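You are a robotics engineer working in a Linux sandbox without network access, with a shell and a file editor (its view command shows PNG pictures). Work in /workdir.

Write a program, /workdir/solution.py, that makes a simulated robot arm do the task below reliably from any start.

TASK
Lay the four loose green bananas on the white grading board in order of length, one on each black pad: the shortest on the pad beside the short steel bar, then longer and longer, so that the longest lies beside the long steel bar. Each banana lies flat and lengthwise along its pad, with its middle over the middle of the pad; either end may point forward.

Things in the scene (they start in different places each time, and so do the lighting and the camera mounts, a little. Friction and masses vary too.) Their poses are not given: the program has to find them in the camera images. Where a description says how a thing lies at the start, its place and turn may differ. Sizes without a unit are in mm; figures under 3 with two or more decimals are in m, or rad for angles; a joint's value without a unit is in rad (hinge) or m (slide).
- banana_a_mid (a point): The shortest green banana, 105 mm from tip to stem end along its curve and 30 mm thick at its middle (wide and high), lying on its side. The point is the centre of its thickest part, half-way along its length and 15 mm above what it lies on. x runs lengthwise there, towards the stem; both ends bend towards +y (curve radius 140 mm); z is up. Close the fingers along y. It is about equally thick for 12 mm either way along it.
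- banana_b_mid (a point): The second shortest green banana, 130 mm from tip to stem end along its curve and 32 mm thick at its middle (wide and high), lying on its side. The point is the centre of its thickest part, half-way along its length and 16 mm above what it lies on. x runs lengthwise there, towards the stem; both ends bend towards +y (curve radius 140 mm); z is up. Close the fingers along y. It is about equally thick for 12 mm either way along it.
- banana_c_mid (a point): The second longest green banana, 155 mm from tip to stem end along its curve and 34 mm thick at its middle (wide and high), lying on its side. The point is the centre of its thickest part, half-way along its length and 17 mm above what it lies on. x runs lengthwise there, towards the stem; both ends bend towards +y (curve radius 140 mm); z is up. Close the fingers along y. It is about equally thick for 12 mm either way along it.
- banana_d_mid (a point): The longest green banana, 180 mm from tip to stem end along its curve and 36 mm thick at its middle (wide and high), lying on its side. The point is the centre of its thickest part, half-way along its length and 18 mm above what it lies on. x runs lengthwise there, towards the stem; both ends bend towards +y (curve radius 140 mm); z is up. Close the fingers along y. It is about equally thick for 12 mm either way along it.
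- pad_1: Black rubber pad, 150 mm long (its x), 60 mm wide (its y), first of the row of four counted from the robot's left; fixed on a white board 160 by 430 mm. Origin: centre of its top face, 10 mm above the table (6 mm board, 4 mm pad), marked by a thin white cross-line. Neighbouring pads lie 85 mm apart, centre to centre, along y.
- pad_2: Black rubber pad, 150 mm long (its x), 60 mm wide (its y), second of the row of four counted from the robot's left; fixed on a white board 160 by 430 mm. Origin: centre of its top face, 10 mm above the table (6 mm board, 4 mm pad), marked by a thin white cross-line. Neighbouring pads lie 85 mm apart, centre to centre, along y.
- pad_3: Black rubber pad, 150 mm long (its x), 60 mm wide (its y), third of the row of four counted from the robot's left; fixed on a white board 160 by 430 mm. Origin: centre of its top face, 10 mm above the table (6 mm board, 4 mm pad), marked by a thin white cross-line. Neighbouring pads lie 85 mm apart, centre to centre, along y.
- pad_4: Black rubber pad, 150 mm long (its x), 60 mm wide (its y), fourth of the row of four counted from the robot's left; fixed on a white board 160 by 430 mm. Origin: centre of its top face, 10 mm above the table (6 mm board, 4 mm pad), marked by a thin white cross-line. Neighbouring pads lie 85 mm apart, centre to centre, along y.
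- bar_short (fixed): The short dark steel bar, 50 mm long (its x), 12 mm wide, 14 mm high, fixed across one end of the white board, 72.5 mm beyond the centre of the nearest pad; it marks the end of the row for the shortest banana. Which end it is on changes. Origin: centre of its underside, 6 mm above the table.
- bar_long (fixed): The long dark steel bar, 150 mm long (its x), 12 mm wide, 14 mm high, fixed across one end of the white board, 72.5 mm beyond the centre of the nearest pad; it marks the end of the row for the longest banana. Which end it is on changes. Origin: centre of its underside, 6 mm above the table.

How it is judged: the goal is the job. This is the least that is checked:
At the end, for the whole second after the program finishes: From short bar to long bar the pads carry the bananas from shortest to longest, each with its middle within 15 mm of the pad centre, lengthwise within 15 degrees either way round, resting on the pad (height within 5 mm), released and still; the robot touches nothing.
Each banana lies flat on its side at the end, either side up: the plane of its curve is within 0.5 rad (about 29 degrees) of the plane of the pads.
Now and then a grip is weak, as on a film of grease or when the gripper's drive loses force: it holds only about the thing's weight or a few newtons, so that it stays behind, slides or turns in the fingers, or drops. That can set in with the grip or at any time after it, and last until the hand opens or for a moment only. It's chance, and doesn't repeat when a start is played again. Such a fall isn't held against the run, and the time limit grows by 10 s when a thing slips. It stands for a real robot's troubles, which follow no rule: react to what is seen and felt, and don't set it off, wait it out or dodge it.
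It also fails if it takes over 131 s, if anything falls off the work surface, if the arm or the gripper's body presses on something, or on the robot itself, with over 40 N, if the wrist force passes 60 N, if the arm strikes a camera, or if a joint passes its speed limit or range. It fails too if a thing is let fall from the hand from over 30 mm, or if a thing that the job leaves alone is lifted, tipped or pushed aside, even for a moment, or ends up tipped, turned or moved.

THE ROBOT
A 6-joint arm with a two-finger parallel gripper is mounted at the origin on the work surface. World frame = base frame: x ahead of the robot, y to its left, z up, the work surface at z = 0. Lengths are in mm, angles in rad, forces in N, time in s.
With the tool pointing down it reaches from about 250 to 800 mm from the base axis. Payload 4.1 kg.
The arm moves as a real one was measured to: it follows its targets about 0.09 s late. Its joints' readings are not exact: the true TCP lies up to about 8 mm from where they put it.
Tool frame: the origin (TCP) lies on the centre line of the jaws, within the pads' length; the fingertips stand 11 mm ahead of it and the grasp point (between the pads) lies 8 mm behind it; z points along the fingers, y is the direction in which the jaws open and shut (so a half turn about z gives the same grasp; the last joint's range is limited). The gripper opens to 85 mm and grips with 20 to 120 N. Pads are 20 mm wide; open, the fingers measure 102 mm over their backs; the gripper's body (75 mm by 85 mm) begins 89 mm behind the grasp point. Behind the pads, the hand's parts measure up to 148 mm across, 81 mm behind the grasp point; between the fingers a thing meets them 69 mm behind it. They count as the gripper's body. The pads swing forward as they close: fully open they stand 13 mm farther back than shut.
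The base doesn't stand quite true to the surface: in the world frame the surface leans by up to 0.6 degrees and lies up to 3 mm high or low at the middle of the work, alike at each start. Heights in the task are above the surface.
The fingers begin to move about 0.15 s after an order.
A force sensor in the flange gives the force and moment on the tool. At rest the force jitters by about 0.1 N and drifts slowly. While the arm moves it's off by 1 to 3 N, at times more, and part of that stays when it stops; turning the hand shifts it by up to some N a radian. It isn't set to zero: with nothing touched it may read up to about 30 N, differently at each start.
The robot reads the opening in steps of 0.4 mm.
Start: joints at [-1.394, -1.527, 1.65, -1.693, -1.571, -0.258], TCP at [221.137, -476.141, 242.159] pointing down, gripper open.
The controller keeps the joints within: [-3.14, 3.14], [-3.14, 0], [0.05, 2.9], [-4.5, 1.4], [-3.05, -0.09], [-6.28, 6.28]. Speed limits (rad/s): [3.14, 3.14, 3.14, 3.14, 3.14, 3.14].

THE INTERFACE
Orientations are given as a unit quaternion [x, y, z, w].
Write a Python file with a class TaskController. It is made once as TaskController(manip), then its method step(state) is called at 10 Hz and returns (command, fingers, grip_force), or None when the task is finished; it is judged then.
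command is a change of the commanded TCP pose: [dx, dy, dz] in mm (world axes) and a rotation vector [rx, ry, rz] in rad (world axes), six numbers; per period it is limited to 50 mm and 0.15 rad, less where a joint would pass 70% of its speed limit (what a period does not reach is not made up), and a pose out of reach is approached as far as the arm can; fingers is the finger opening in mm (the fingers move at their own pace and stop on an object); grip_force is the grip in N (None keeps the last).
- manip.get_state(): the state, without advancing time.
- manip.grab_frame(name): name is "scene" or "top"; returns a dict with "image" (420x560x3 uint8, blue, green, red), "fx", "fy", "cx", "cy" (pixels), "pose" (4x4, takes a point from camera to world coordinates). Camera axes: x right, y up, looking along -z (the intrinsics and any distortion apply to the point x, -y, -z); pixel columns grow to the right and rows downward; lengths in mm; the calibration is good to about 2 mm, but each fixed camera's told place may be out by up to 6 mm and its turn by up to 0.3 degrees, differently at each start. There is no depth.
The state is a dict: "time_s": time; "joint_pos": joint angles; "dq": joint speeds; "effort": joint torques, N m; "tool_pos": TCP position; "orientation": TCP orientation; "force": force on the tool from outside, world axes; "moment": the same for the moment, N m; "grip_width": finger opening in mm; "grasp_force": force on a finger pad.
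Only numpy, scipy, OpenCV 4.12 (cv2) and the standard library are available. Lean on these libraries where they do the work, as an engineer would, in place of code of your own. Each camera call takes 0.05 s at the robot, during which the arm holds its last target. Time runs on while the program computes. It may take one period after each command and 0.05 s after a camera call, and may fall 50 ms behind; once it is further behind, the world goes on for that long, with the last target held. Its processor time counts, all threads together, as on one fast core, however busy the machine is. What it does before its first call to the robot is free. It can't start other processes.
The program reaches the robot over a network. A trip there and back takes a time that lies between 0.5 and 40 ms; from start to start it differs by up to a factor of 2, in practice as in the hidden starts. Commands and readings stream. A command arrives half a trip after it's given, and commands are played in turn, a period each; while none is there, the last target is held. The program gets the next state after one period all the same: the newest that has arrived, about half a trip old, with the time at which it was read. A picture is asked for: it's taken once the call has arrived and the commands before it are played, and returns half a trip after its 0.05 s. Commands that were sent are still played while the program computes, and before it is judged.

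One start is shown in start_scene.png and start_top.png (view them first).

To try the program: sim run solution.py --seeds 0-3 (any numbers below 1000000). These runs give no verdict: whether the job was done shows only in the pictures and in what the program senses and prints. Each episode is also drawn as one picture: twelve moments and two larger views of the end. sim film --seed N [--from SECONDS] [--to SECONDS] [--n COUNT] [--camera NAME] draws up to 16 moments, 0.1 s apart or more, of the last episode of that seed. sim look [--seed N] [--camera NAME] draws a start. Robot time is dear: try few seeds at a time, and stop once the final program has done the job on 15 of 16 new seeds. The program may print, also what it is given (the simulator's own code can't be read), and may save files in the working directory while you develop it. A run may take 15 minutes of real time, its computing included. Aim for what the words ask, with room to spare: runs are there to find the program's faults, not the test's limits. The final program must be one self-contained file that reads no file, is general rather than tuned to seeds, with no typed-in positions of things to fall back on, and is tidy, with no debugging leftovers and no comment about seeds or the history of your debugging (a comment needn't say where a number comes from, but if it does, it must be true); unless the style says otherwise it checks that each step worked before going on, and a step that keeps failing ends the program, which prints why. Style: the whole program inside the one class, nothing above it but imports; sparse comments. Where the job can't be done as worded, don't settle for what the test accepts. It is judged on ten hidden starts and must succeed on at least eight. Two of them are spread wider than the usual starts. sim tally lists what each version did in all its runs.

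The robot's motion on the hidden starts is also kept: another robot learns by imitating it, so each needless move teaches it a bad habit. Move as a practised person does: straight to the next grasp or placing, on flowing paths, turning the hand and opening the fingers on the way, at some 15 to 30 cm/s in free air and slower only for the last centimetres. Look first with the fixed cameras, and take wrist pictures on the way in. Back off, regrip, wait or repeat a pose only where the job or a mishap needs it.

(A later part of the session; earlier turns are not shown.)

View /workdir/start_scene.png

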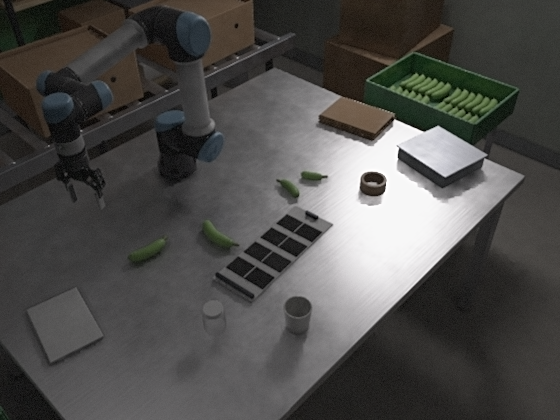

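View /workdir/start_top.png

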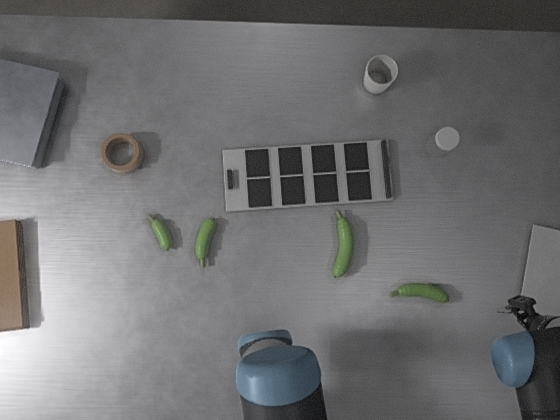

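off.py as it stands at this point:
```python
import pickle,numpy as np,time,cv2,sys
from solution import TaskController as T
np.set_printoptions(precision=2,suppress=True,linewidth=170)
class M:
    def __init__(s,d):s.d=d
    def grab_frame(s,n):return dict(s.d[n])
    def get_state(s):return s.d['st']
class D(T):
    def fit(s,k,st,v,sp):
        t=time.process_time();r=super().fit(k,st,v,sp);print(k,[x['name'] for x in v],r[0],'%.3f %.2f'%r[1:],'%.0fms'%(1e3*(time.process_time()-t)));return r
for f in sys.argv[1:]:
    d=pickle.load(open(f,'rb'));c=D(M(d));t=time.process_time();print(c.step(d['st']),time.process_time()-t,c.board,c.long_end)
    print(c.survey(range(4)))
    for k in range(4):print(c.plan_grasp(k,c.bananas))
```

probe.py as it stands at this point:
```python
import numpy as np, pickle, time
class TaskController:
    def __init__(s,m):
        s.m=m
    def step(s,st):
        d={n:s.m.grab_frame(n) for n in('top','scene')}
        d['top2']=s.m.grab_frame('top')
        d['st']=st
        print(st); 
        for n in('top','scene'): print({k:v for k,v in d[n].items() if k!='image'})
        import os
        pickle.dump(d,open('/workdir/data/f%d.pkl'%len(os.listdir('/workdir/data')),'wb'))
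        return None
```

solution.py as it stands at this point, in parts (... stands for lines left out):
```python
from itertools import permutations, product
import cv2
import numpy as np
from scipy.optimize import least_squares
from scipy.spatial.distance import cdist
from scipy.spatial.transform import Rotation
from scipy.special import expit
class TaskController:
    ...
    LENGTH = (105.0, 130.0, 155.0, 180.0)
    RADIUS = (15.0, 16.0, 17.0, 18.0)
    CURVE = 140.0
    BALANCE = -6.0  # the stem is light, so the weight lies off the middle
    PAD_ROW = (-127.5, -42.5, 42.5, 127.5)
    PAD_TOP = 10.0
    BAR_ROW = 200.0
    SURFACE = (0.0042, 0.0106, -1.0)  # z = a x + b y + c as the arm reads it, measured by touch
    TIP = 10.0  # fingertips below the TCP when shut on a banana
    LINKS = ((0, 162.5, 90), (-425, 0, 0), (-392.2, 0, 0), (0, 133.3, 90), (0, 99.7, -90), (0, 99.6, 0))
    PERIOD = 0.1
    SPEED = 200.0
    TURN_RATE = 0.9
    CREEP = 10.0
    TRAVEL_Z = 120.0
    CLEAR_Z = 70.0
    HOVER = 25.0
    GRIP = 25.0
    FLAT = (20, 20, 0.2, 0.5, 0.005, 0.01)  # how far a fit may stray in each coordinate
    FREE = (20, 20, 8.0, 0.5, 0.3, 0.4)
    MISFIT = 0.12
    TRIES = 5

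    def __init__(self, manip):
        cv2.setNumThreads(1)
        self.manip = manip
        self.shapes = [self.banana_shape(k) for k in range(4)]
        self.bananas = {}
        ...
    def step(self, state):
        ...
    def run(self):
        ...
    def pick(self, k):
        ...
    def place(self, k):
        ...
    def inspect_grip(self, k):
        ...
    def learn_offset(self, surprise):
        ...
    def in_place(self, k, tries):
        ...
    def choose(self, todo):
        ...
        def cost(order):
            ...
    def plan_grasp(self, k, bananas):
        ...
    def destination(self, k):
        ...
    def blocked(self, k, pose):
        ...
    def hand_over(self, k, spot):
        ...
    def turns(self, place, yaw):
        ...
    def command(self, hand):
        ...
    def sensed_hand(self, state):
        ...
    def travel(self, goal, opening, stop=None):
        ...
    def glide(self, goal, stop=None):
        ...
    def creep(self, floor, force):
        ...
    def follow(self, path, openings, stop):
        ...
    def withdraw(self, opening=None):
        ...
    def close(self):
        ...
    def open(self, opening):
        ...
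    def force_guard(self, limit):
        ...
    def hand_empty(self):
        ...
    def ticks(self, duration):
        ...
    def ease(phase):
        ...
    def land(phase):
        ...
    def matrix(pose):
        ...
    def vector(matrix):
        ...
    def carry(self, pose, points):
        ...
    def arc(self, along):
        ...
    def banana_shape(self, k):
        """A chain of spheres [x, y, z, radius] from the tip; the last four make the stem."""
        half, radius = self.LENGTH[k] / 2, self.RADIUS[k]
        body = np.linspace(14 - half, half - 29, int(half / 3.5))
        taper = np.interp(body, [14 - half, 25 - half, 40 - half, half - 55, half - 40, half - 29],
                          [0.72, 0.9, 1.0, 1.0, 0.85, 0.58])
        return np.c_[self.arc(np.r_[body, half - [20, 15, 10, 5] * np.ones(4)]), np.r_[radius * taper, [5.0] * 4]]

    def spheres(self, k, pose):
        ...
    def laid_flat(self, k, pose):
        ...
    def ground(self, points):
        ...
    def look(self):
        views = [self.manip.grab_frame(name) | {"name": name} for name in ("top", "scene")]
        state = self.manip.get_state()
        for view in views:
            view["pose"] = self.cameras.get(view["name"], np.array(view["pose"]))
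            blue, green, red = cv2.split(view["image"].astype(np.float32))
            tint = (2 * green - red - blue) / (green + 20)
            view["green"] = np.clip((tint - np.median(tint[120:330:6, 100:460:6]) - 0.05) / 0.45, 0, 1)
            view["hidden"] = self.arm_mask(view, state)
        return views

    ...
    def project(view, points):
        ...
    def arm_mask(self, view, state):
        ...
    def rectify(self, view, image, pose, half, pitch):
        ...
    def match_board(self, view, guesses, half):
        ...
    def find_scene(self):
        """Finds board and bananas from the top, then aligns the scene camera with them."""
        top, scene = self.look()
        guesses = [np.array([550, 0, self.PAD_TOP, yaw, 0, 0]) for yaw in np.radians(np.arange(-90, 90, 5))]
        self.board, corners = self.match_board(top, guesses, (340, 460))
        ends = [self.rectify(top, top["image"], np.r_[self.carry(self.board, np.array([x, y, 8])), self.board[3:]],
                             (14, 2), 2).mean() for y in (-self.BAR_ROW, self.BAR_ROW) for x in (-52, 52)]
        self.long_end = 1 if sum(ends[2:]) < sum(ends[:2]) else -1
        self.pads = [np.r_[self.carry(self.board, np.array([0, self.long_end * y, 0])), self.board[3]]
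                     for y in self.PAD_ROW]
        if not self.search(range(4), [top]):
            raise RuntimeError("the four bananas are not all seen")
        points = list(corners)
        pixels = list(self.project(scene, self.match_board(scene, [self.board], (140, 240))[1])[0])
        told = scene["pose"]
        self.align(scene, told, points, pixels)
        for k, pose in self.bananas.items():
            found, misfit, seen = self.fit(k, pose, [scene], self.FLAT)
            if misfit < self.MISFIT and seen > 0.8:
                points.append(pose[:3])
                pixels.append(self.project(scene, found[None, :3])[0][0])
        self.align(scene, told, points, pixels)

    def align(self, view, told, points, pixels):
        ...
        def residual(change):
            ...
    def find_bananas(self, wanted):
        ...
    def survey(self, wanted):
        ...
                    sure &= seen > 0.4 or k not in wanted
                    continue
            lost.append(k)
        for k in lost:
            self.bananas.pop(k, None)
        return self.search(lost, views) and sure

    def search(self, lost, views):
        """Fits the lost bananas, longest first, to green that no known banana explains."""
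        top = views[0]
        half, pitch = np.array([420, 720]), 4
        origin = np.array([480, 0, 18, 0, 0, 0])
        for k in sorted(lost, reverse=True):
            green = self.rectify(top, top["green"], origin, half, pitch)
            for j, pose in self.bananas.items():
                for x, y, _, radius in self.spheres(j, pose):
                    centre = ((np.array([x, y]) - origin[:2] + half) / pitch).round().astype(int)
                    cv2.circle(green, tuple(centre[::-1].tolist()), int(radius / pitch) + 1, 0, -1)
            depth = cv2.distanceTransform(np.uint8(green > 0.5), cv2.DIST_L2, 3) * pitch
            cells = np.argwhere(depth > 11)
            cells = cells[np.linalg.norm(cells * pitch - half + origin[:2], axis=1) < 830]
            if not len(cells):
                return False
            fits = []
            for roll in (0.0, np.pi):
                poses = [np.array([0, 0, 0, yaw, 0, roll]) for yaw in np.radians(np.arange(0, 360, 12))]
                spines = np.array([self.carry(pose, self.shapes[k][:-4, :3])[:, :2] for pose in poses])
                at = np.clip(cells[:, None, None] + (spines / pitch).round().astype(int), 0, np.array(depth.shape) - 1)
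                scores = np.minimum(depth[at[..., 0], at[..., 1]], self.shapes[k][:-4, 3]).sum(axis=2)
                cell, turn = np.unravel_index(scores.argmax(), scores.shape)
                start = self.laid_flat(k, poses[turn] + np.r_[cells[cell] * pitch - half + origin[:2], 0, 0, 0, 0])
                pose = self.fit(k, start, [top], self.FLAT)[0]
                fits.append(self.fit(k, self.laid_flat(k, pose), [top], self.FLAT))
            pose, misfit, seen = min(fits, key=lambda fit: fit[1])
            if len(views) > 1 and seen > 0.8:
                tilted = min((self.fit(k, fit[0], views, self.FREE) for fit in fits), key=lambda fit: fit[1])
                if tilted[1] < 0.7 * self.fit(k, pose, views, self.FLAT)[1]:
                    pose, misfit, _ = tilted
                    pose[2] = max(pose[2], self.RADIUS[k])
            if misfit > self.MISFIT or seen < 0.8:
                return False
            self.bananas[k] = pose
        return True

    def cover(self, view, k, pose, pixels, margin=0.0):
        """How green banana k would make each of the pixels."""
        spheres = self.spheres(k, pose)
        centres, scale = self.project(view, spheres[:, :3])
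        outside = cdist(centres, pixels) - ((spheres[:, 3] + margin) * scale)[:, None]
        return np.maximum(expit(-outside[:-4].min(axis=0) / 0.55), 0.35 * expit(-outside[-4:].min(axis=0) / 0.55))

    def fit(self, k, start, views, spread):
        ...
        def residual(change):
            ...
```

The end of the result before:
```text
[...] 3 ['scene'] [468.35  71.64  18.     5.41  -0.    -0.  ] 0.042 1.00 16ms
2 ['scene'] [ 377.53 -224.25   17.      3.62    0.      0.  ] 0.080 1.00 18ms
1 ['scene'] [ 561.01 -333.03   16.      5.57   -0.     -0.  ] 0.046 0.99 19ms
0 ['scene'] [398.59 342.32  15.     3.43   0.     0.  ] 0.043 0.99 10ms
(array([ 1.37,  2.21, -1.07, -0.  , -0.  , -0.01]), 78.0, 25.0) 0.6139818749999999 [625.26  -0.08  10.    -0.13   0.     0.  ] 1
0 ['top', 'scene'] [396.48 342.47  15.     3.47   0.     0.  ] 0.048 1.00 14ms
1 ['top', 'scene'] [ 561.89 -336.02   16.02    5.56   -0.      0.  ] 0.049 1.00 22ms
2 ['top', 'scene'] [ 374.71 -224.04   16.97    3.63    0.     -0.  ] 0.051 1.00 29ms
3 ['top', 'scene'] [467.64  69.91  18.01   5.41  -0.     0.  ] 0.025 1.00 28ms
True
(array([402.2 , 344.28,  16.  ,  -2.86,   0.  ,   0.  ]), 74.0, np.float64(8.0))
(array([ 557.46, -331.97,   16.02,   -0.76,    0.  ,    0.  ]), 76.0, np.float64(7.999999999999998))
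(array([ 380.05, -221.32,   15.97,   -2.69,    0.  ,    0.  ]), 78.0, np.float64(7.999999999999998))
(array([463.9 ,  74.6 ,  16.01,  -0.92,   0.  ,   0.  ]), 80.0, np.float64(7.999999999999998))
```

```bash
cd /workdir; cat > cal.py <<'E'
import pickle,numpy as np,cv2
from scipy.optimize import least_squares
from scipy.special import expit
from scipy.spatial.distance import cdist
from solution import TaskController as T
np.set_printoptions(precision=2,suppress=True,linewidth=170)
class M:
    def __init__(s,d):s.d=d
    def grab_frame(s,n):return dict(s.d[n])
    def get_state(s):return s.d['st']
items=[]
for f in ('data/f0.pkl','data/f1.pkl'):
    d=pickle.load(open(f,'rb'));c=T(M(d));c.step(d['st'])
    for vi,v in enumerate(c.look()):
        b,g,r=cv2.split(v['image'].astype('f'));t=(2*g-r-b)/(g+20);t-=np.median(t[120:330:6,100:460:6])
        for k,p in c.bananas.items():
            ce,sc=c.project(v,c.spheres(k,p)[:,:3]);a=np.zeros(t.shape,np.uint8);cv2.polylines(a,[np.int32(ce.round())],False,1,int(60*sc.mean()))
            r_,c_=np.nonzero(a);tt=t[r_,c_];print(vi,k,np.percentile(tt,[75,90]))
            items.append((vi,k,p,v,np.c_[c_,r_].astype(float),np.clip((tt-.05)/.5,0,1)))
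def res(x):
    o=[]
    for i,(vi,k,p,v,px,g) in enumerate(items):
        half,R=c.LENGTH[k]/2,c.RADIUS[k]
        body=np.linspace(14-half,half-29,int(half/3.5))
        tp=np.interp(body,[14-half,25-half,40-half,half-55,half-40,half-29],[x[0],x[1],1,1,x[2],x[3]])
        sp=c.arc(np.r_[body,half-np.array([20,15,10,5.])]);rad=np.r_[R*tp,[5]*4]
        d=x[9+3*i:12+3*i];ce,sc=c.project(v,c.carry(p+[d[0],d[1],0,d[2]/100,0,0],sp))
        out=cdist(ce,px)-(rad*sc)[:,None]-x[4+vi]
        o.append(np.maximum(expit(-out[:-4].min(0)/x[6+vi]),x[8]*expit(-out[-4:].min(0)/x[6+vi]))-g)
    return np.concatenate(o)
x0=np.r_[.72,.9,.85,.58,0,0,.55,.55,.35,np.zeros(3*len(items))]
r=least_squares(res,x0,max_nfev=30);print((res(x0)**2).sum(),2*r.cost,r.x[:9],r.x[9:].reshape(-1,3))
E
python3 cal.py
```

```text
0 3 [0.47 0.53]
0 2 [0.41 0.52]
0 1 [0.37 0.51]
0 0 [0.35 0.5 ]
1 3 [0.42 0.49]
1 2 [0.4  0.46]
1 1 [0.34 0.46]
1 0 [0.31 0.47]
0 3 [0.51 0.58]
0 2 [0.47 0.57]
0 1 [0.42 0.57]
0 0 [0.32 0.53]
1 3 [0.33 0.45]
1 2 [0.38 0.48]
1 1 [0.31 0.45]
1 0 [0.28 0.42]
284.9803500953678 96.0593988523308 [ 0.47  0.9   0.92  0.7   0.18 -0.13  1.06  1.53  0.44] [[ -4.03  -1.37  -3.11]
 [  0.28  -3.72  -2.7 ]
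 [  2.74  -2.49  -2.7 ]
 [  3.8    0.14  -1.8 ]
 [ -3.01  -0.72  -4.3 ]
 [  0.8   -2.25  -1.99]
 [  2.89  -1.03  -3.4 ]
 [  4.09  -0.34  -0.83]
 [ -2.35   2.85  -2.68]
 [  3.19   1.54  -2.59]
 [ -2.55   2.42  -2.45]
 [  3.27   0.84  -2.31]
 [ -2.61   4.1   -1.91]
 [  5.85   0.29  -4.9 ]
 [ -4.23   4.25  -1.22]
 [  4.12   1.85 -10.14]]
```

```bash
cd /workdir; python3 - <<'E'
s=open('solution.py').read()
s=s.replace('''        return np.maximum(expit(-outside[:-4].min(axis=0) / 0.55), 0.35 * expit(-outside[-4:].min(axis=0) / 0.55))
''','''        outside /= self.BLUR[view["name"]]
        return np.maximum(expit(-outside[:-4].min(axis=0)), 0.45 * expit(-outside[-4:].min(axis=0)))
''')
s=s.replace("    MISFIT = 0.12\n",'    BLUR = {"top": 1.0, "scene": 1.4}\n    MISFIT = 0.08\n')
s=s.replace("- 0.05) / 0.45","- 0.05) / 0.5").replace("[0.72, 0.9, 1.0, 1.0, 0.85, 0.58]","[0.75, 0.95, 1.0, 1.0, 0.9, 0.62]")
open('solution.py','w').write(s)
E
OMP_NUM_THREADS=1 python3 off.py data/f0.pkl data/f1.pkl | awk 'NR%2==0'
cat > t3.py <<'E'
import pickle,numpy as np,cv2
from solution import TaskController as T
class M:
    def __init__(s,d):s.d=d
    def grab_frame(s,n):return dict(s.d[n])
    def get_state(s):return s.d['st']
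cols=[]
for f in ('data/f0.pkl','data/f1.pkl'):
    d=pickle.load(open(f,'rb'));c=T(M(d));c.step(d['st']);v=c.look()[0];rows=[]
    for k,p in c.bananas.items():
        S,Tt=np.meshgrid(np.arange(-100,100,.25),np.arange(-25,25,.25));a=S.ravel()/140;r=140-Tt.ravel()
        uv=c.project(v,c.carry(p,np.c_[r*np.sin(a),140-r*np.cos(a),0*a]))[0].reshape(*S.shape,2).astype('f')
        o=cv2.convertScaleAbs(cv2.remap(v['image'],uv,None,cv2.INTER_CUBIC),alpha=1.5)
        for x in(-1,0,1):o[:,int(400+x*2*c.LENGTH[k])]=(0,0,255)
        for x in(-1,1):o[int(100+x*4*c.RADIUS[k])]=(0,0,255)
        rows.append(o)
    cols.append(np.vstack(rows))
cv2.imwrite('m.png',np.hstack(cols))
E
python3 t3.py
```

View /workdir/m.png

```text
3 ['top'] [381.06 208.32  18.     0.35   0.    -0.  ] 0.010 1.00 11ms
3 ['top'] [364.12 203.32  18.     3.37  -0.     3.14] 0.014 1.00 12ms
2 ['top'] [ 425.61 -118.95   17.      1.69   -0.     -0.  ] 0.012 1.00 11ms
2 ['top'] [ 426.65 -136.63   17.      4.71    0.      3.14] 0.017 1.00 11ms
1 ['top'] [421.21  53.01  16.     2.44  -0.    -0.  ] 0.011 1.00 9ms
1 ['top'] [433.61  41.05  16.     5.46   0.     3.14] 0.019 1.00 9ms
0 ['top'] [ 505.68 -375.06   15.      0.06   -0.      0.  ] 0.050 1.00 7ms
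0 ['top'] [ 505.31 -373.1    15.     -0.07   -0.      3.14] 0.033 1.00 8ms
2 ['scene'] [ 426.7  -115.66   17.      1.71    0.     -0.  ] 0.020 0.99 12ms
0 ['scene'] [ 505.57 -372.57   15.     -0.08   -0.      3.14] 0.011 1.00 9ms
0 ['top', 'scene'] [ 505.43 -373.3    14.99   -0.07   -0.      3.14] 0.026 1.00 20ms
2 ['top', 'scene'] [ 425.69 -118.49   16.99    1.7    -0.     -0.  ] 0.016 1.00 27ms
True
(array([425.75,  49.27,  16.  ,   2.4 ,   0.  ,   0.  ]), 76.0, np.float64(7.999999999999998))
(array([375.5 , 206.4 ,  15.99,   0.31,   0.  ,   0.  ]), 80.0, np.float64(8.000000000000002))
3 ['top'] [467.73  69.39  18.     5.41   0.    -0.  ] 0.006 1.00 9ms
3 ['top'] [457.34  83.57  18.     2.14  -0.     3.14] 0.011 1.00 11ms
2 ['top'] [ 374.36 -223.97   17.      3.64    0.      0.  ] 0.008 1.00 8ms
2 ['top'] [ 390.16 -216.73   17.      0.37    0.      3.14] 0.016 1.00 10ms
1 ['top'] [ 562.42 -336.75   16.      5.56   -0.     -0.  ] 0.011 1.00 9ms
1 ['top'] [ 550.39 -324.9    16.      2.31    0.      3.14] 0.020 1.00 8ms
0 ['top'] [396.32 342.2   15.     3.48   0.     0.  ] 0.013 1.00 7ms
0 ['top'] [412.49 346.71  15.     0.21  -0.     3.14] 0.025 1.00 7ms
2 ['scene'] [ 377.95 -224.     17.      3.61    0.      0.  ] 0.030 1.00 14ms
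0 ['scene'] [398.48 343.01  15.     3.38   0.     0.  ] 0.017 0.98 7ms
0 ['top', 'scene'] [396.36 342.25  15.     3.47   0.     0.  ] 0.016 1.00 10ms
2 ['top', 'scene'] [ 374.62 -224.16   16.97    3.63    0.     -0.  ] 0.019 1.00 20ms
True
(array([ 557.66, -332.29,   16.01,   -0.76,    0.  ,    0.  ]), 76.0, np.float64(8.0))
(array([463.96,  74.22,  16.  ,  -0.92,   0.  ,   0.  ]), 80.0, np.float64(7.999999999999998))
```

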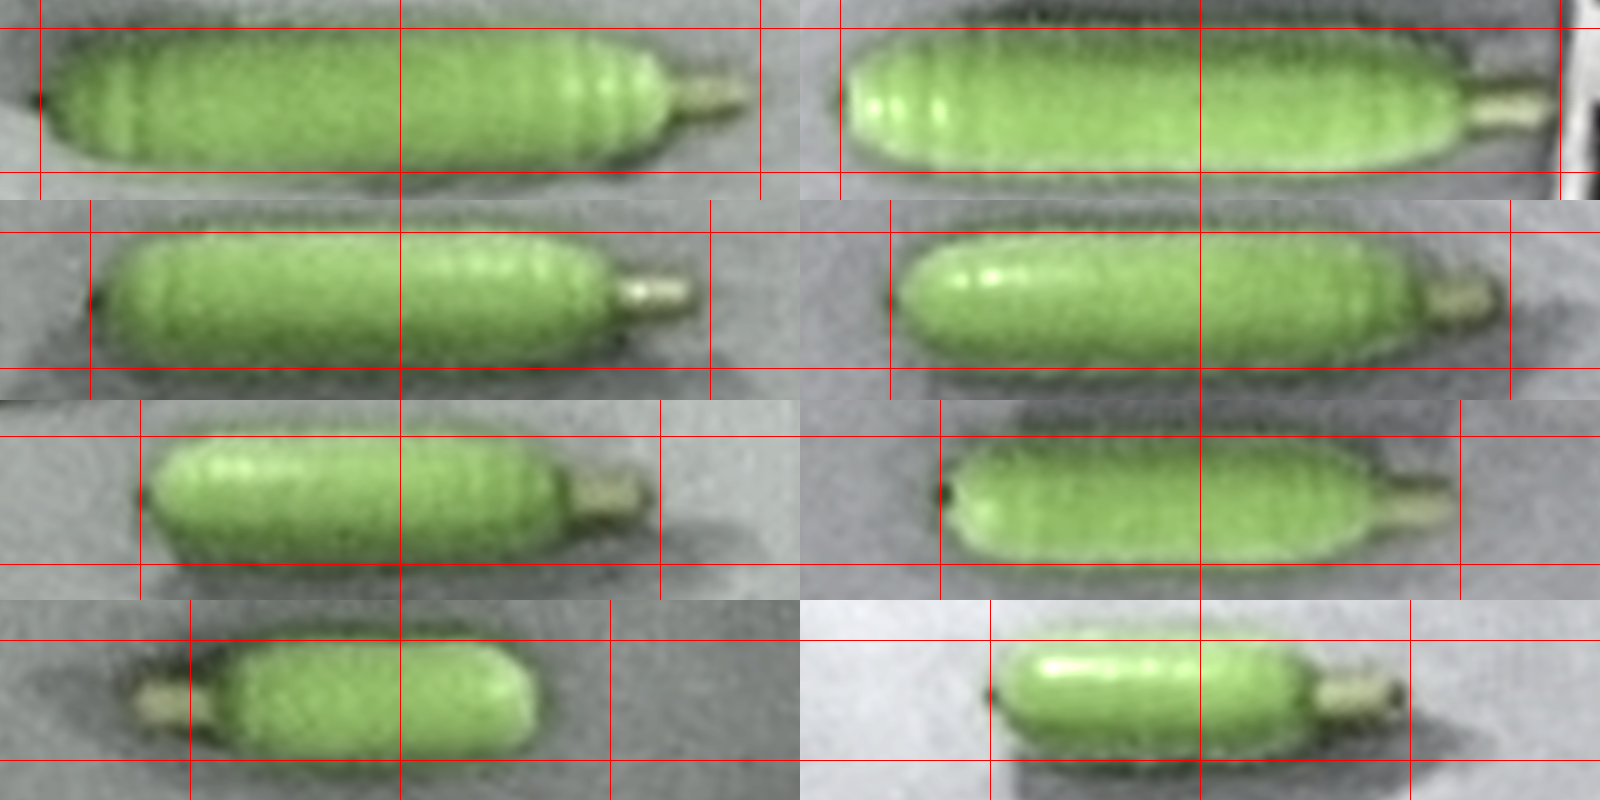

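```bash
cd /workdir; python3 - <<'E'
s=open('solution.py').read()
s=s.replace('''        body = np.linspace(14 - half, half - 29, int(half / 3.5))
        taper = np.interp(body, [14 - half, 25 - half, 40 - half, half - 55, half - 40, half - 29],
''','''        body = np.linspace(15 - half, half - 28, int(half / 3.5))
        taper = np.interp(body, [15 - half, 26 - half, 41 - half, half - 54, half - 39, half - 28],
''')
s=s.replace('''            for roll in (0.0, np.pi):
                poses = [np.array([0, 0, 0, yaw, 0, roll]) for yaw in np.radians(np.arange(0, 360, 12))]
                spines = np.array([self.carry(pose, self.shapes[k][:-4, :3])[:, :2] for pose in poses])
                at = np.clip(cells[:, None, None] + (spines / pitch).round().astype(int), 0, np.array(depth.shape) - 1)
                scores = np.minimum(depth[at[..., 0], at[..., 1]], self.shapes[k][:-4, 3]).sum(axis=2)
                cell, turn = np.unravel_index(scores.argmax(), scores.shape)
                start = self.laid_flat(k, poses[turn] + np.r_[cells[cell] * pitch - half + origin[:2], 0, 0, 0, 0])
                pose = self.fit(k, start, [top], self.FLAT)[0]
                fits.append(self.fit(k, self.laid_flat(k, pose), [top], self.FLAT))
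''','''            for roll in rolls:
                poses = [np.array([0, 0, 0, yaw, 0, roll]) for yaw in np.radians(np.arange(0, 360, 10))]
                spines = np.array([self.carry(pose, self.shapes[k][:-4, :3])[:, :2] for pose in poses])
                at = np.clip(cells[:, None, None] + (spines / pitch).round().astype(int), 0, np.array(depth.shape) - 1)
                scores = np.minimum(depth[at[..., 0], at[..., 1]], self.shapes[k][:-4, 3]).sum(axis=2)
                best = scores.max(axis=0).argmax()
                for turn in (best, (best + 18) % 36):
                    place = cells[scores[:, turn].argmax()] * pitch - half + origin[:2]
                    start = self.laid_flat(k, np.r_[place, poses[turn][2:]])
                    fits.append(self.fit(k, start, [top], self.FLAT))
''')
s=s.replace("def search(self, lost, views):","def search(self, lost, views, rolls=(0.0, np.pi)):").replace("self.search(range(4), [top])","self.search(range(4), [top], rolls=[0.0])")
open('solution.py','w').write(s)
E
cat > wrap.py <<'E'

import pickle as _p, os as _o, time as _t
np.set_printoptions(precision=2,suppress=True,linewidth=200)
_B=TaskController
class TaskController(_B):
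    def __init__(s,m):
        super().__init__(m);s.log=[];s.looks=[];s.id=len(_o.listdir('/workdir/data'));s.id='%d_%d'%(_t.time()%1e6,_o.getpid());print('id',s.id)
    def step(s,st):
        r=super().step(st)
        s.log.append((st,s.hand.copy(),s.opening))
        if r is None:_p.dump((s.log,s.looks),open('/workdir/data/r%s.pkl'%s.id,'wb'))
        return r
    def say(s,*a):print('%.1f'%s.state['time_s'],*a,flush=True)
    def look(s):
        v=super().look();s.looks.append(dict(views=[{k:x for k,x in w.items() if k!='green'} for w in v],st=s.manip.get_state(),bananas=dict(s.bananas),fits=[],offset=s.offset.copy(),board=getattr(s,'board',None)));return v
    def fit(s,k,st,v,sp):
        r=super().fit(k,st,v,sp);s.looks[-1]['fits'].append((k,st,len(v),sp,r));return r
    def pick(s,k):
        g=s.plan_grasp(k,s.bananas);s.say('pick',k,s.bananas[k],'open %.0f spare %.1f z %.1f'%(g[1],g[2],g[0][2]));r=yield from super().pick(k);s.say(' grip %.1f %.1f'%(s.state['grip_width'],s.state['grasp_force']),r or '');return r
    def inspect_grip(s,k):
        d=super().inspect_grip(k)
        for f in s.looks[-1]['fits']:s.say('  hover',f[4][0]-f[1],'%.3f %.2f'%f[4][1:])
        s.say('  doubt',d,'offset',s.offset,np.sqrt(np.diag(s.offset_cov)));return d
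    def creep(s,fl,f):
        r=yield from super().creep(fl,f);s.say('  creep',r,'%.1f above floor'%(s.hand[2]-fl));return r
    def survey(s,w):
        r=super().survey(w)
        s.say(' survey',r,[(f[0],round(float(f[4][1]),3),round(float(f[4][2]),2)) for f in s.looks[-1]['fits']][:8],*[(k,np.r_[s.bananas[k][:2]-s.pads[k][:2],np.degrees(np.arcsin(np.sin(s.bananas[k][3]-s.pads[k][3])))].round(1).tolist()) for k in w if k in s.bananas]);return r
E
cat > go.sh <<'E'
cat solution.py wrap.py $2 > dev.py; sim run dev.py --seeds $1 $3
E
OMP_NUM_THREADS=1 python3 off.py data/f0.pkl | head -14; sh go.sh 1
```

```text
3 ['top'] [380.11 207.97  18.     0.34   0.    -0.  ] 0.010 1.00 21ms
3 ['top'] [361.63 211.99  17.99   3.48  -0.     0.  ] 0.252 1.00 50ms
2 ['top'] [ 425.72 -119.93   17.      1.69   -0.     -0.  ] 0.012 1.00 32ms
2 ['top'] [ 419.47 -136.29   17.      4.84    0.     -0.  ] 0.141 1.00 41ms
1 ['top'] [421.92  52.39  16.     2.43  -0.    -0.  ] 0.011 1.00 26ms
1 ['top'] [430.85  37.63  16.     5.58   0.    -0.  ] 0.079 1.00 27ms
0 ['top'] [ 489.57 -372.82   15.      3.18    0.      0.  ] 0.022 1.00 20ms
0 ['top'] [ 504.73 -375.15   15.      0.05   -0.      0.  ] 0.050 1.00 18ms
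3 ['scene'] [382.3  209.74  18.     0.31  -0.    -0.  ] 0.023 0.99 14ms
2 ['scene'] [ 426.82 -116.64   17.      1.7     0.     -0.  ] 0.020 0.99 13ms
1 ['scene'] [422.92  55.48  16.     2.42   0.    -0.  ] 0.009 1.00 10ms
0 ['scene'] [ 489.13 -372.21   15.      3.18    0.      0.  ] 0.008 1.00 8ms
(array([ 2.74,  1.03, -1.25, -0.  , -0.  ,  0.01]), 74.0, 25.0) 0.500840832 [582.62 -53.46  10.     0.13   0.     0.  ] 1
0 ['top', 'scene'] [ 489.58 -373.01   14.99    3.18    0.      0.  ] 0.018 1.00 17ms
seed 1: stopped at 8.22 s: the force at the wrist passed 60 N (8.22 s, 0.34 s of it while the program computed)
  peaks (forces smoothed over 0.04 s; joint_speed as a share of its limit): {'wrist_N': 60.9, 'joint_speed': 0.37}
  printed:
    id 215432_4996
    0.0 pick 0 [ 489.57 -372.82   15.      3.18    0.      0.  ] open 74 spare 8.0 z 16.0
    3.2  grip 28.9 25.8 
    5.3   hover [-1.46 28.32  0.   -0.32 -0.    0.  ] 0.041 0.48
    5.3   hover [-0.94 26.33  3.3  -0.28 -0.06  0.01] 0.040 0.48
    5.3   hover [-7.26 27.58  4.07 -0.04  0.01  0.01] 0.044 0.43
    5.3   hover [ 5.22 25.34  2.64 -0.4  -0.33 -0.02] 0.040 0.58
    5.3   doubt 3.0 offset [0. 0.] [7. 7.]
    6.5   creep False 0.0 above floor
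    6.8  survey True [(0, 0.059, 0.57), (1, 0.011, 1.0), (2, 0.017, 1.0), (3, 0.014, 1.0)] (0, [9.6, 5.0, 7.5])
    6.8 pick 0 [ 609.03 -174.85   25.     -3.14   -0.      0.  ] open 74 spare 8.0 z 26.0
seed 1 drawn, picture: /workdir/pics/film_8_1.png
1 run
```

```bash
cd /workdir; sim film --seed 1 --from 2.2 --to 8.2 --n 16
```

View /workdir/pics/film_8_1.png

```text
picture: /workdir/pics/part_0_1.png
```

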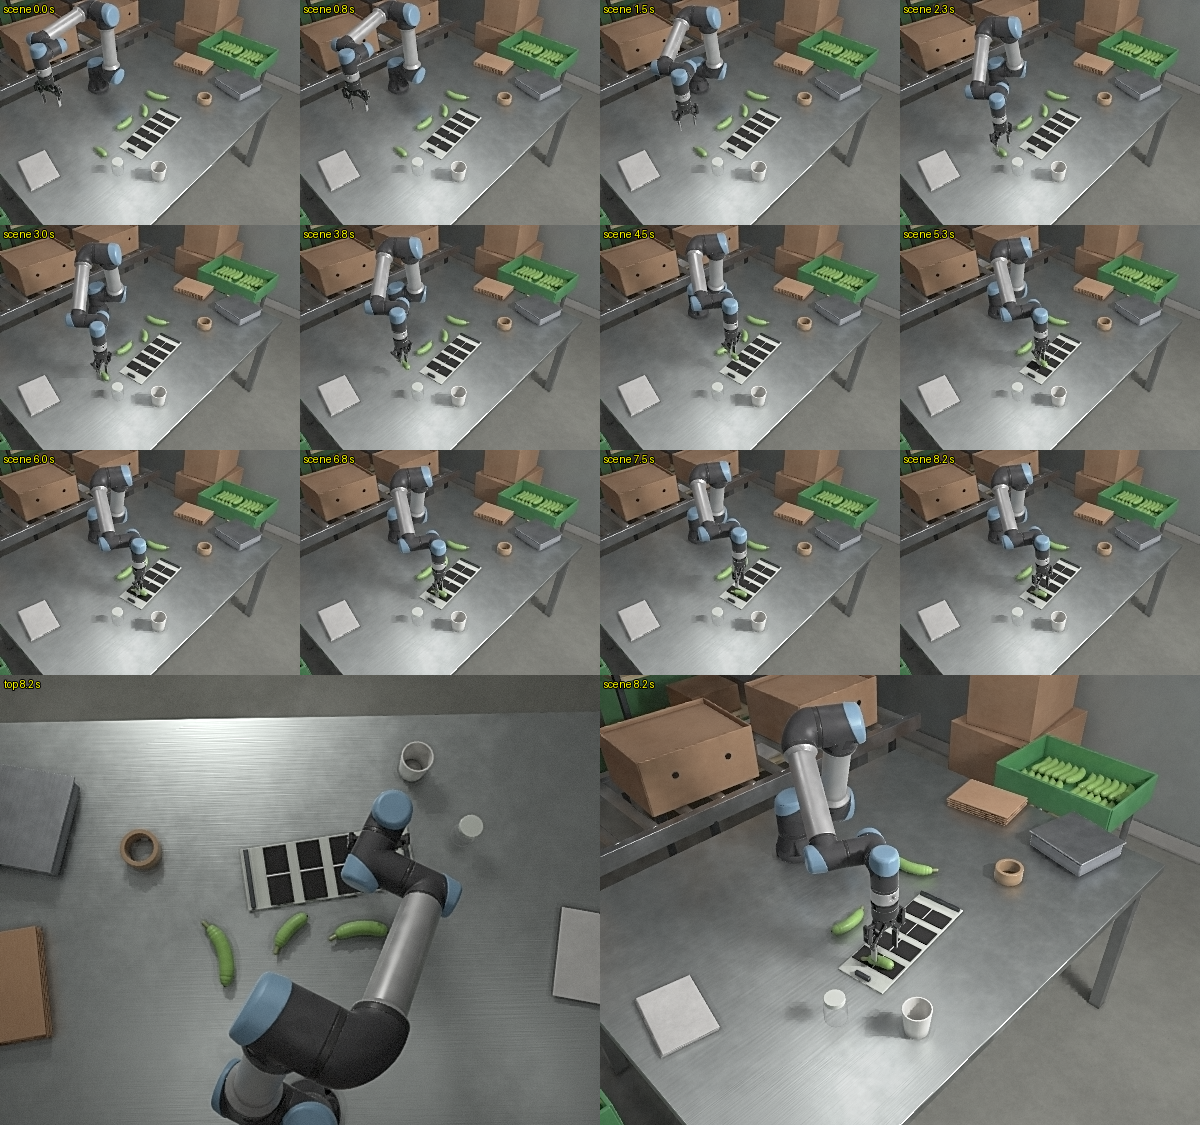

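```bash
cd /workdir; ls data; cat > t4.py <<'E'
import pickle,numpy as np,cv2,glob
from solution import TaskController as T
from scipy.spatial.transform import Rotation as R
class M:
    def __init__(s,d):s.d=d
    def grab_frame(s,n):return dict(s.d[n])
    def get_state(s):return s.d['st']
d=pickle.load(open('data/f0.pkl','rb'));c=T(M(d));c.step(d['st'])
log,fr=pickle.load(open(glob.glob('data/p*.pkl')[0],'rb'))
cols=[]
for st,top,sc in [(d['st'],d['top'],d['scene'])]+fr:
    col=[]
    for v in (top,sc,sc|{'pose':c.cameras['scene']}):
        P=st['tool_pos']+R.from_quat(st['orientation']).apply([(0,y*(st['grip_width']/2+4),10 if st['grip_width']<50 else -2) for y in(-1,1)]+[(0,0,-100),(0,0,-197),(0,0,-297)])
        uv=c.project(v,P)[0];o=(uv[2]-40).astype(int)
        im=cv2.warpAffine(v['image'],np.float32([[6,0,-6*o[0]],[0,6,-6*o[1]]]),(480,480),flags=cv2.INTER_CUBIC);im=cv2.convertScaleAbs(im,alpha=1.6)
        for p in uv:cv2.circle(im,tuple(((p-o)*6).astype(int).tolist()),3,(0,0,255),-1)
        col.append(im)
    cols.append(np.vstack(col))
cv2.imwrite('m.png',np.hstack(cols))
E
python3 t4.py
```

View /workdir/m.png

```text
f0.pkl
f1.pkl
p2.pkl
```

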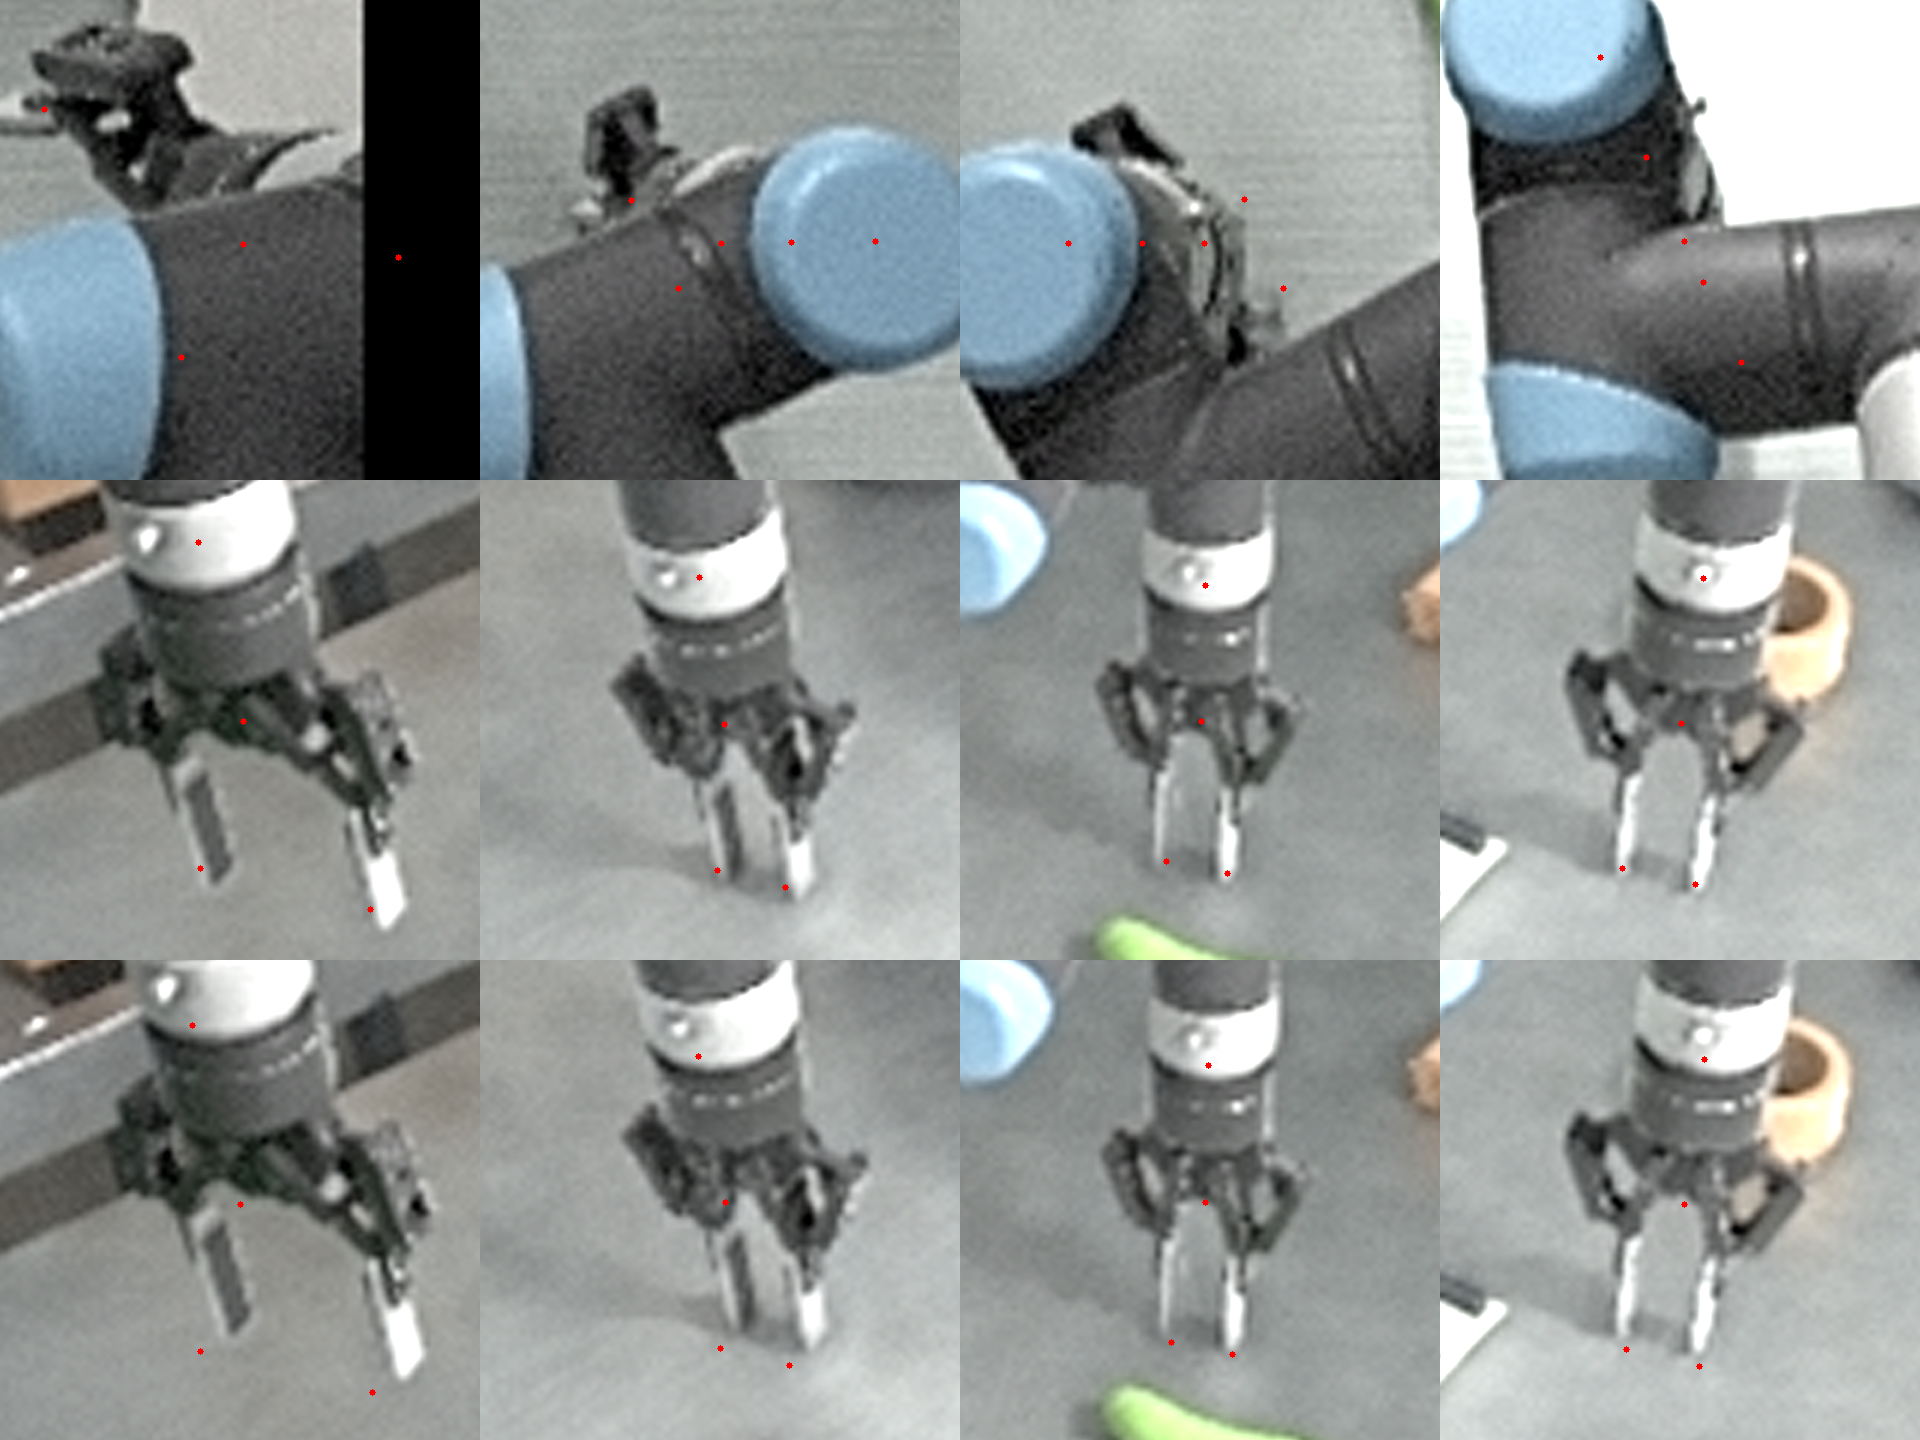

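```bash
cd /workdir; cat > t5.py <<'E'
import pickle,numpy as np,cv2,glob
from solution import TaskController as T
from scipy.optimize import least_squares
np.set_printoptions(precision=1,suppress=True)
log,fr=pickle.load(open('data/p2.pkl','rb'))
for st,top,sc in fr:
  for v in(top,sc):
    b,g,r=cv2.split(v['image'].astype('f'));m=np.uint8((b-r)/(b+20)>.22)
    uv,s=T.project(v,st['tool_pos'][None]+[0,0,350])
    c=max(cv2.findContours(m,cv2.RETR_EXTERNAL,cv2.CHAIN_APPROX_NONE)[0],key=lambda c:cv2.pointPolygonTest(c,uv[0].tolist(),True))[:,0].astype(float)
    x=least_squares(lambda x:np.linalg.norm(c-x[:2],axis=1)-x[2],np.r_[uv[0],20]);print(st['tool_pos'],x.x[2]/s,np.std(x.fun),end=' ');x=x.x
    ray=v['pose'][:3,:3]@[(x[0]-v['cx'])/v['fx'],-(x[1]-v['cy'])/v['fy'],-1];o=v['pose'][:3,3]
    print([ (st['tool_pos']-(o+ray*(st['tool_pos'][2]+H-o[2])/ray[2]))[:2] for H in(330,340,350,360)])
E
python3 t5.py
```

```text
[ 270.  -330.1    6.5] [34.6] 0.6934765974302953 [array([  3.4, -11.6]), array([  3.4, -14.6]), array([  3.3, -17.6]), array([  3.3, -20.6])]
[ 270.  -330.1    6.5] [32.6] 0.6942354944150178 [array([-11.7,   2.9]), array([-24.6,  10.5]), array([-37.4,  18.2]), array([-50.3,  25.8])]
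[280.2 300.1  13.1] [34.3] 1.3942113254976667 [array([ 8.2, -8.4]), array([ 8.2, -5.5]), array([ 8.2, -2.6]), array([8.2, 0.2])]
[280.2 300.1  13.1] [28.7] 1.0145238376701167 [array([-3.5,  0.9]), array([-16.4,  15.4]), array([-29.4,  29.9]), array([-42.3,  44.4])]
[720.1 200.   13.8] [33.1] 1.2386835452580995 [array([  8.4, -10.4]), array([12.6, -8.5]), array([16.7, -6.5]), array([20.9, -4.5])]
[720.1 200.   13.8] [28.6] 1.8965643120285236 [array([-2.9,  6.5]), array([-11.1,  19.8]), array([-19.3,  33.2]), array([-27.5,  46.6])]
```

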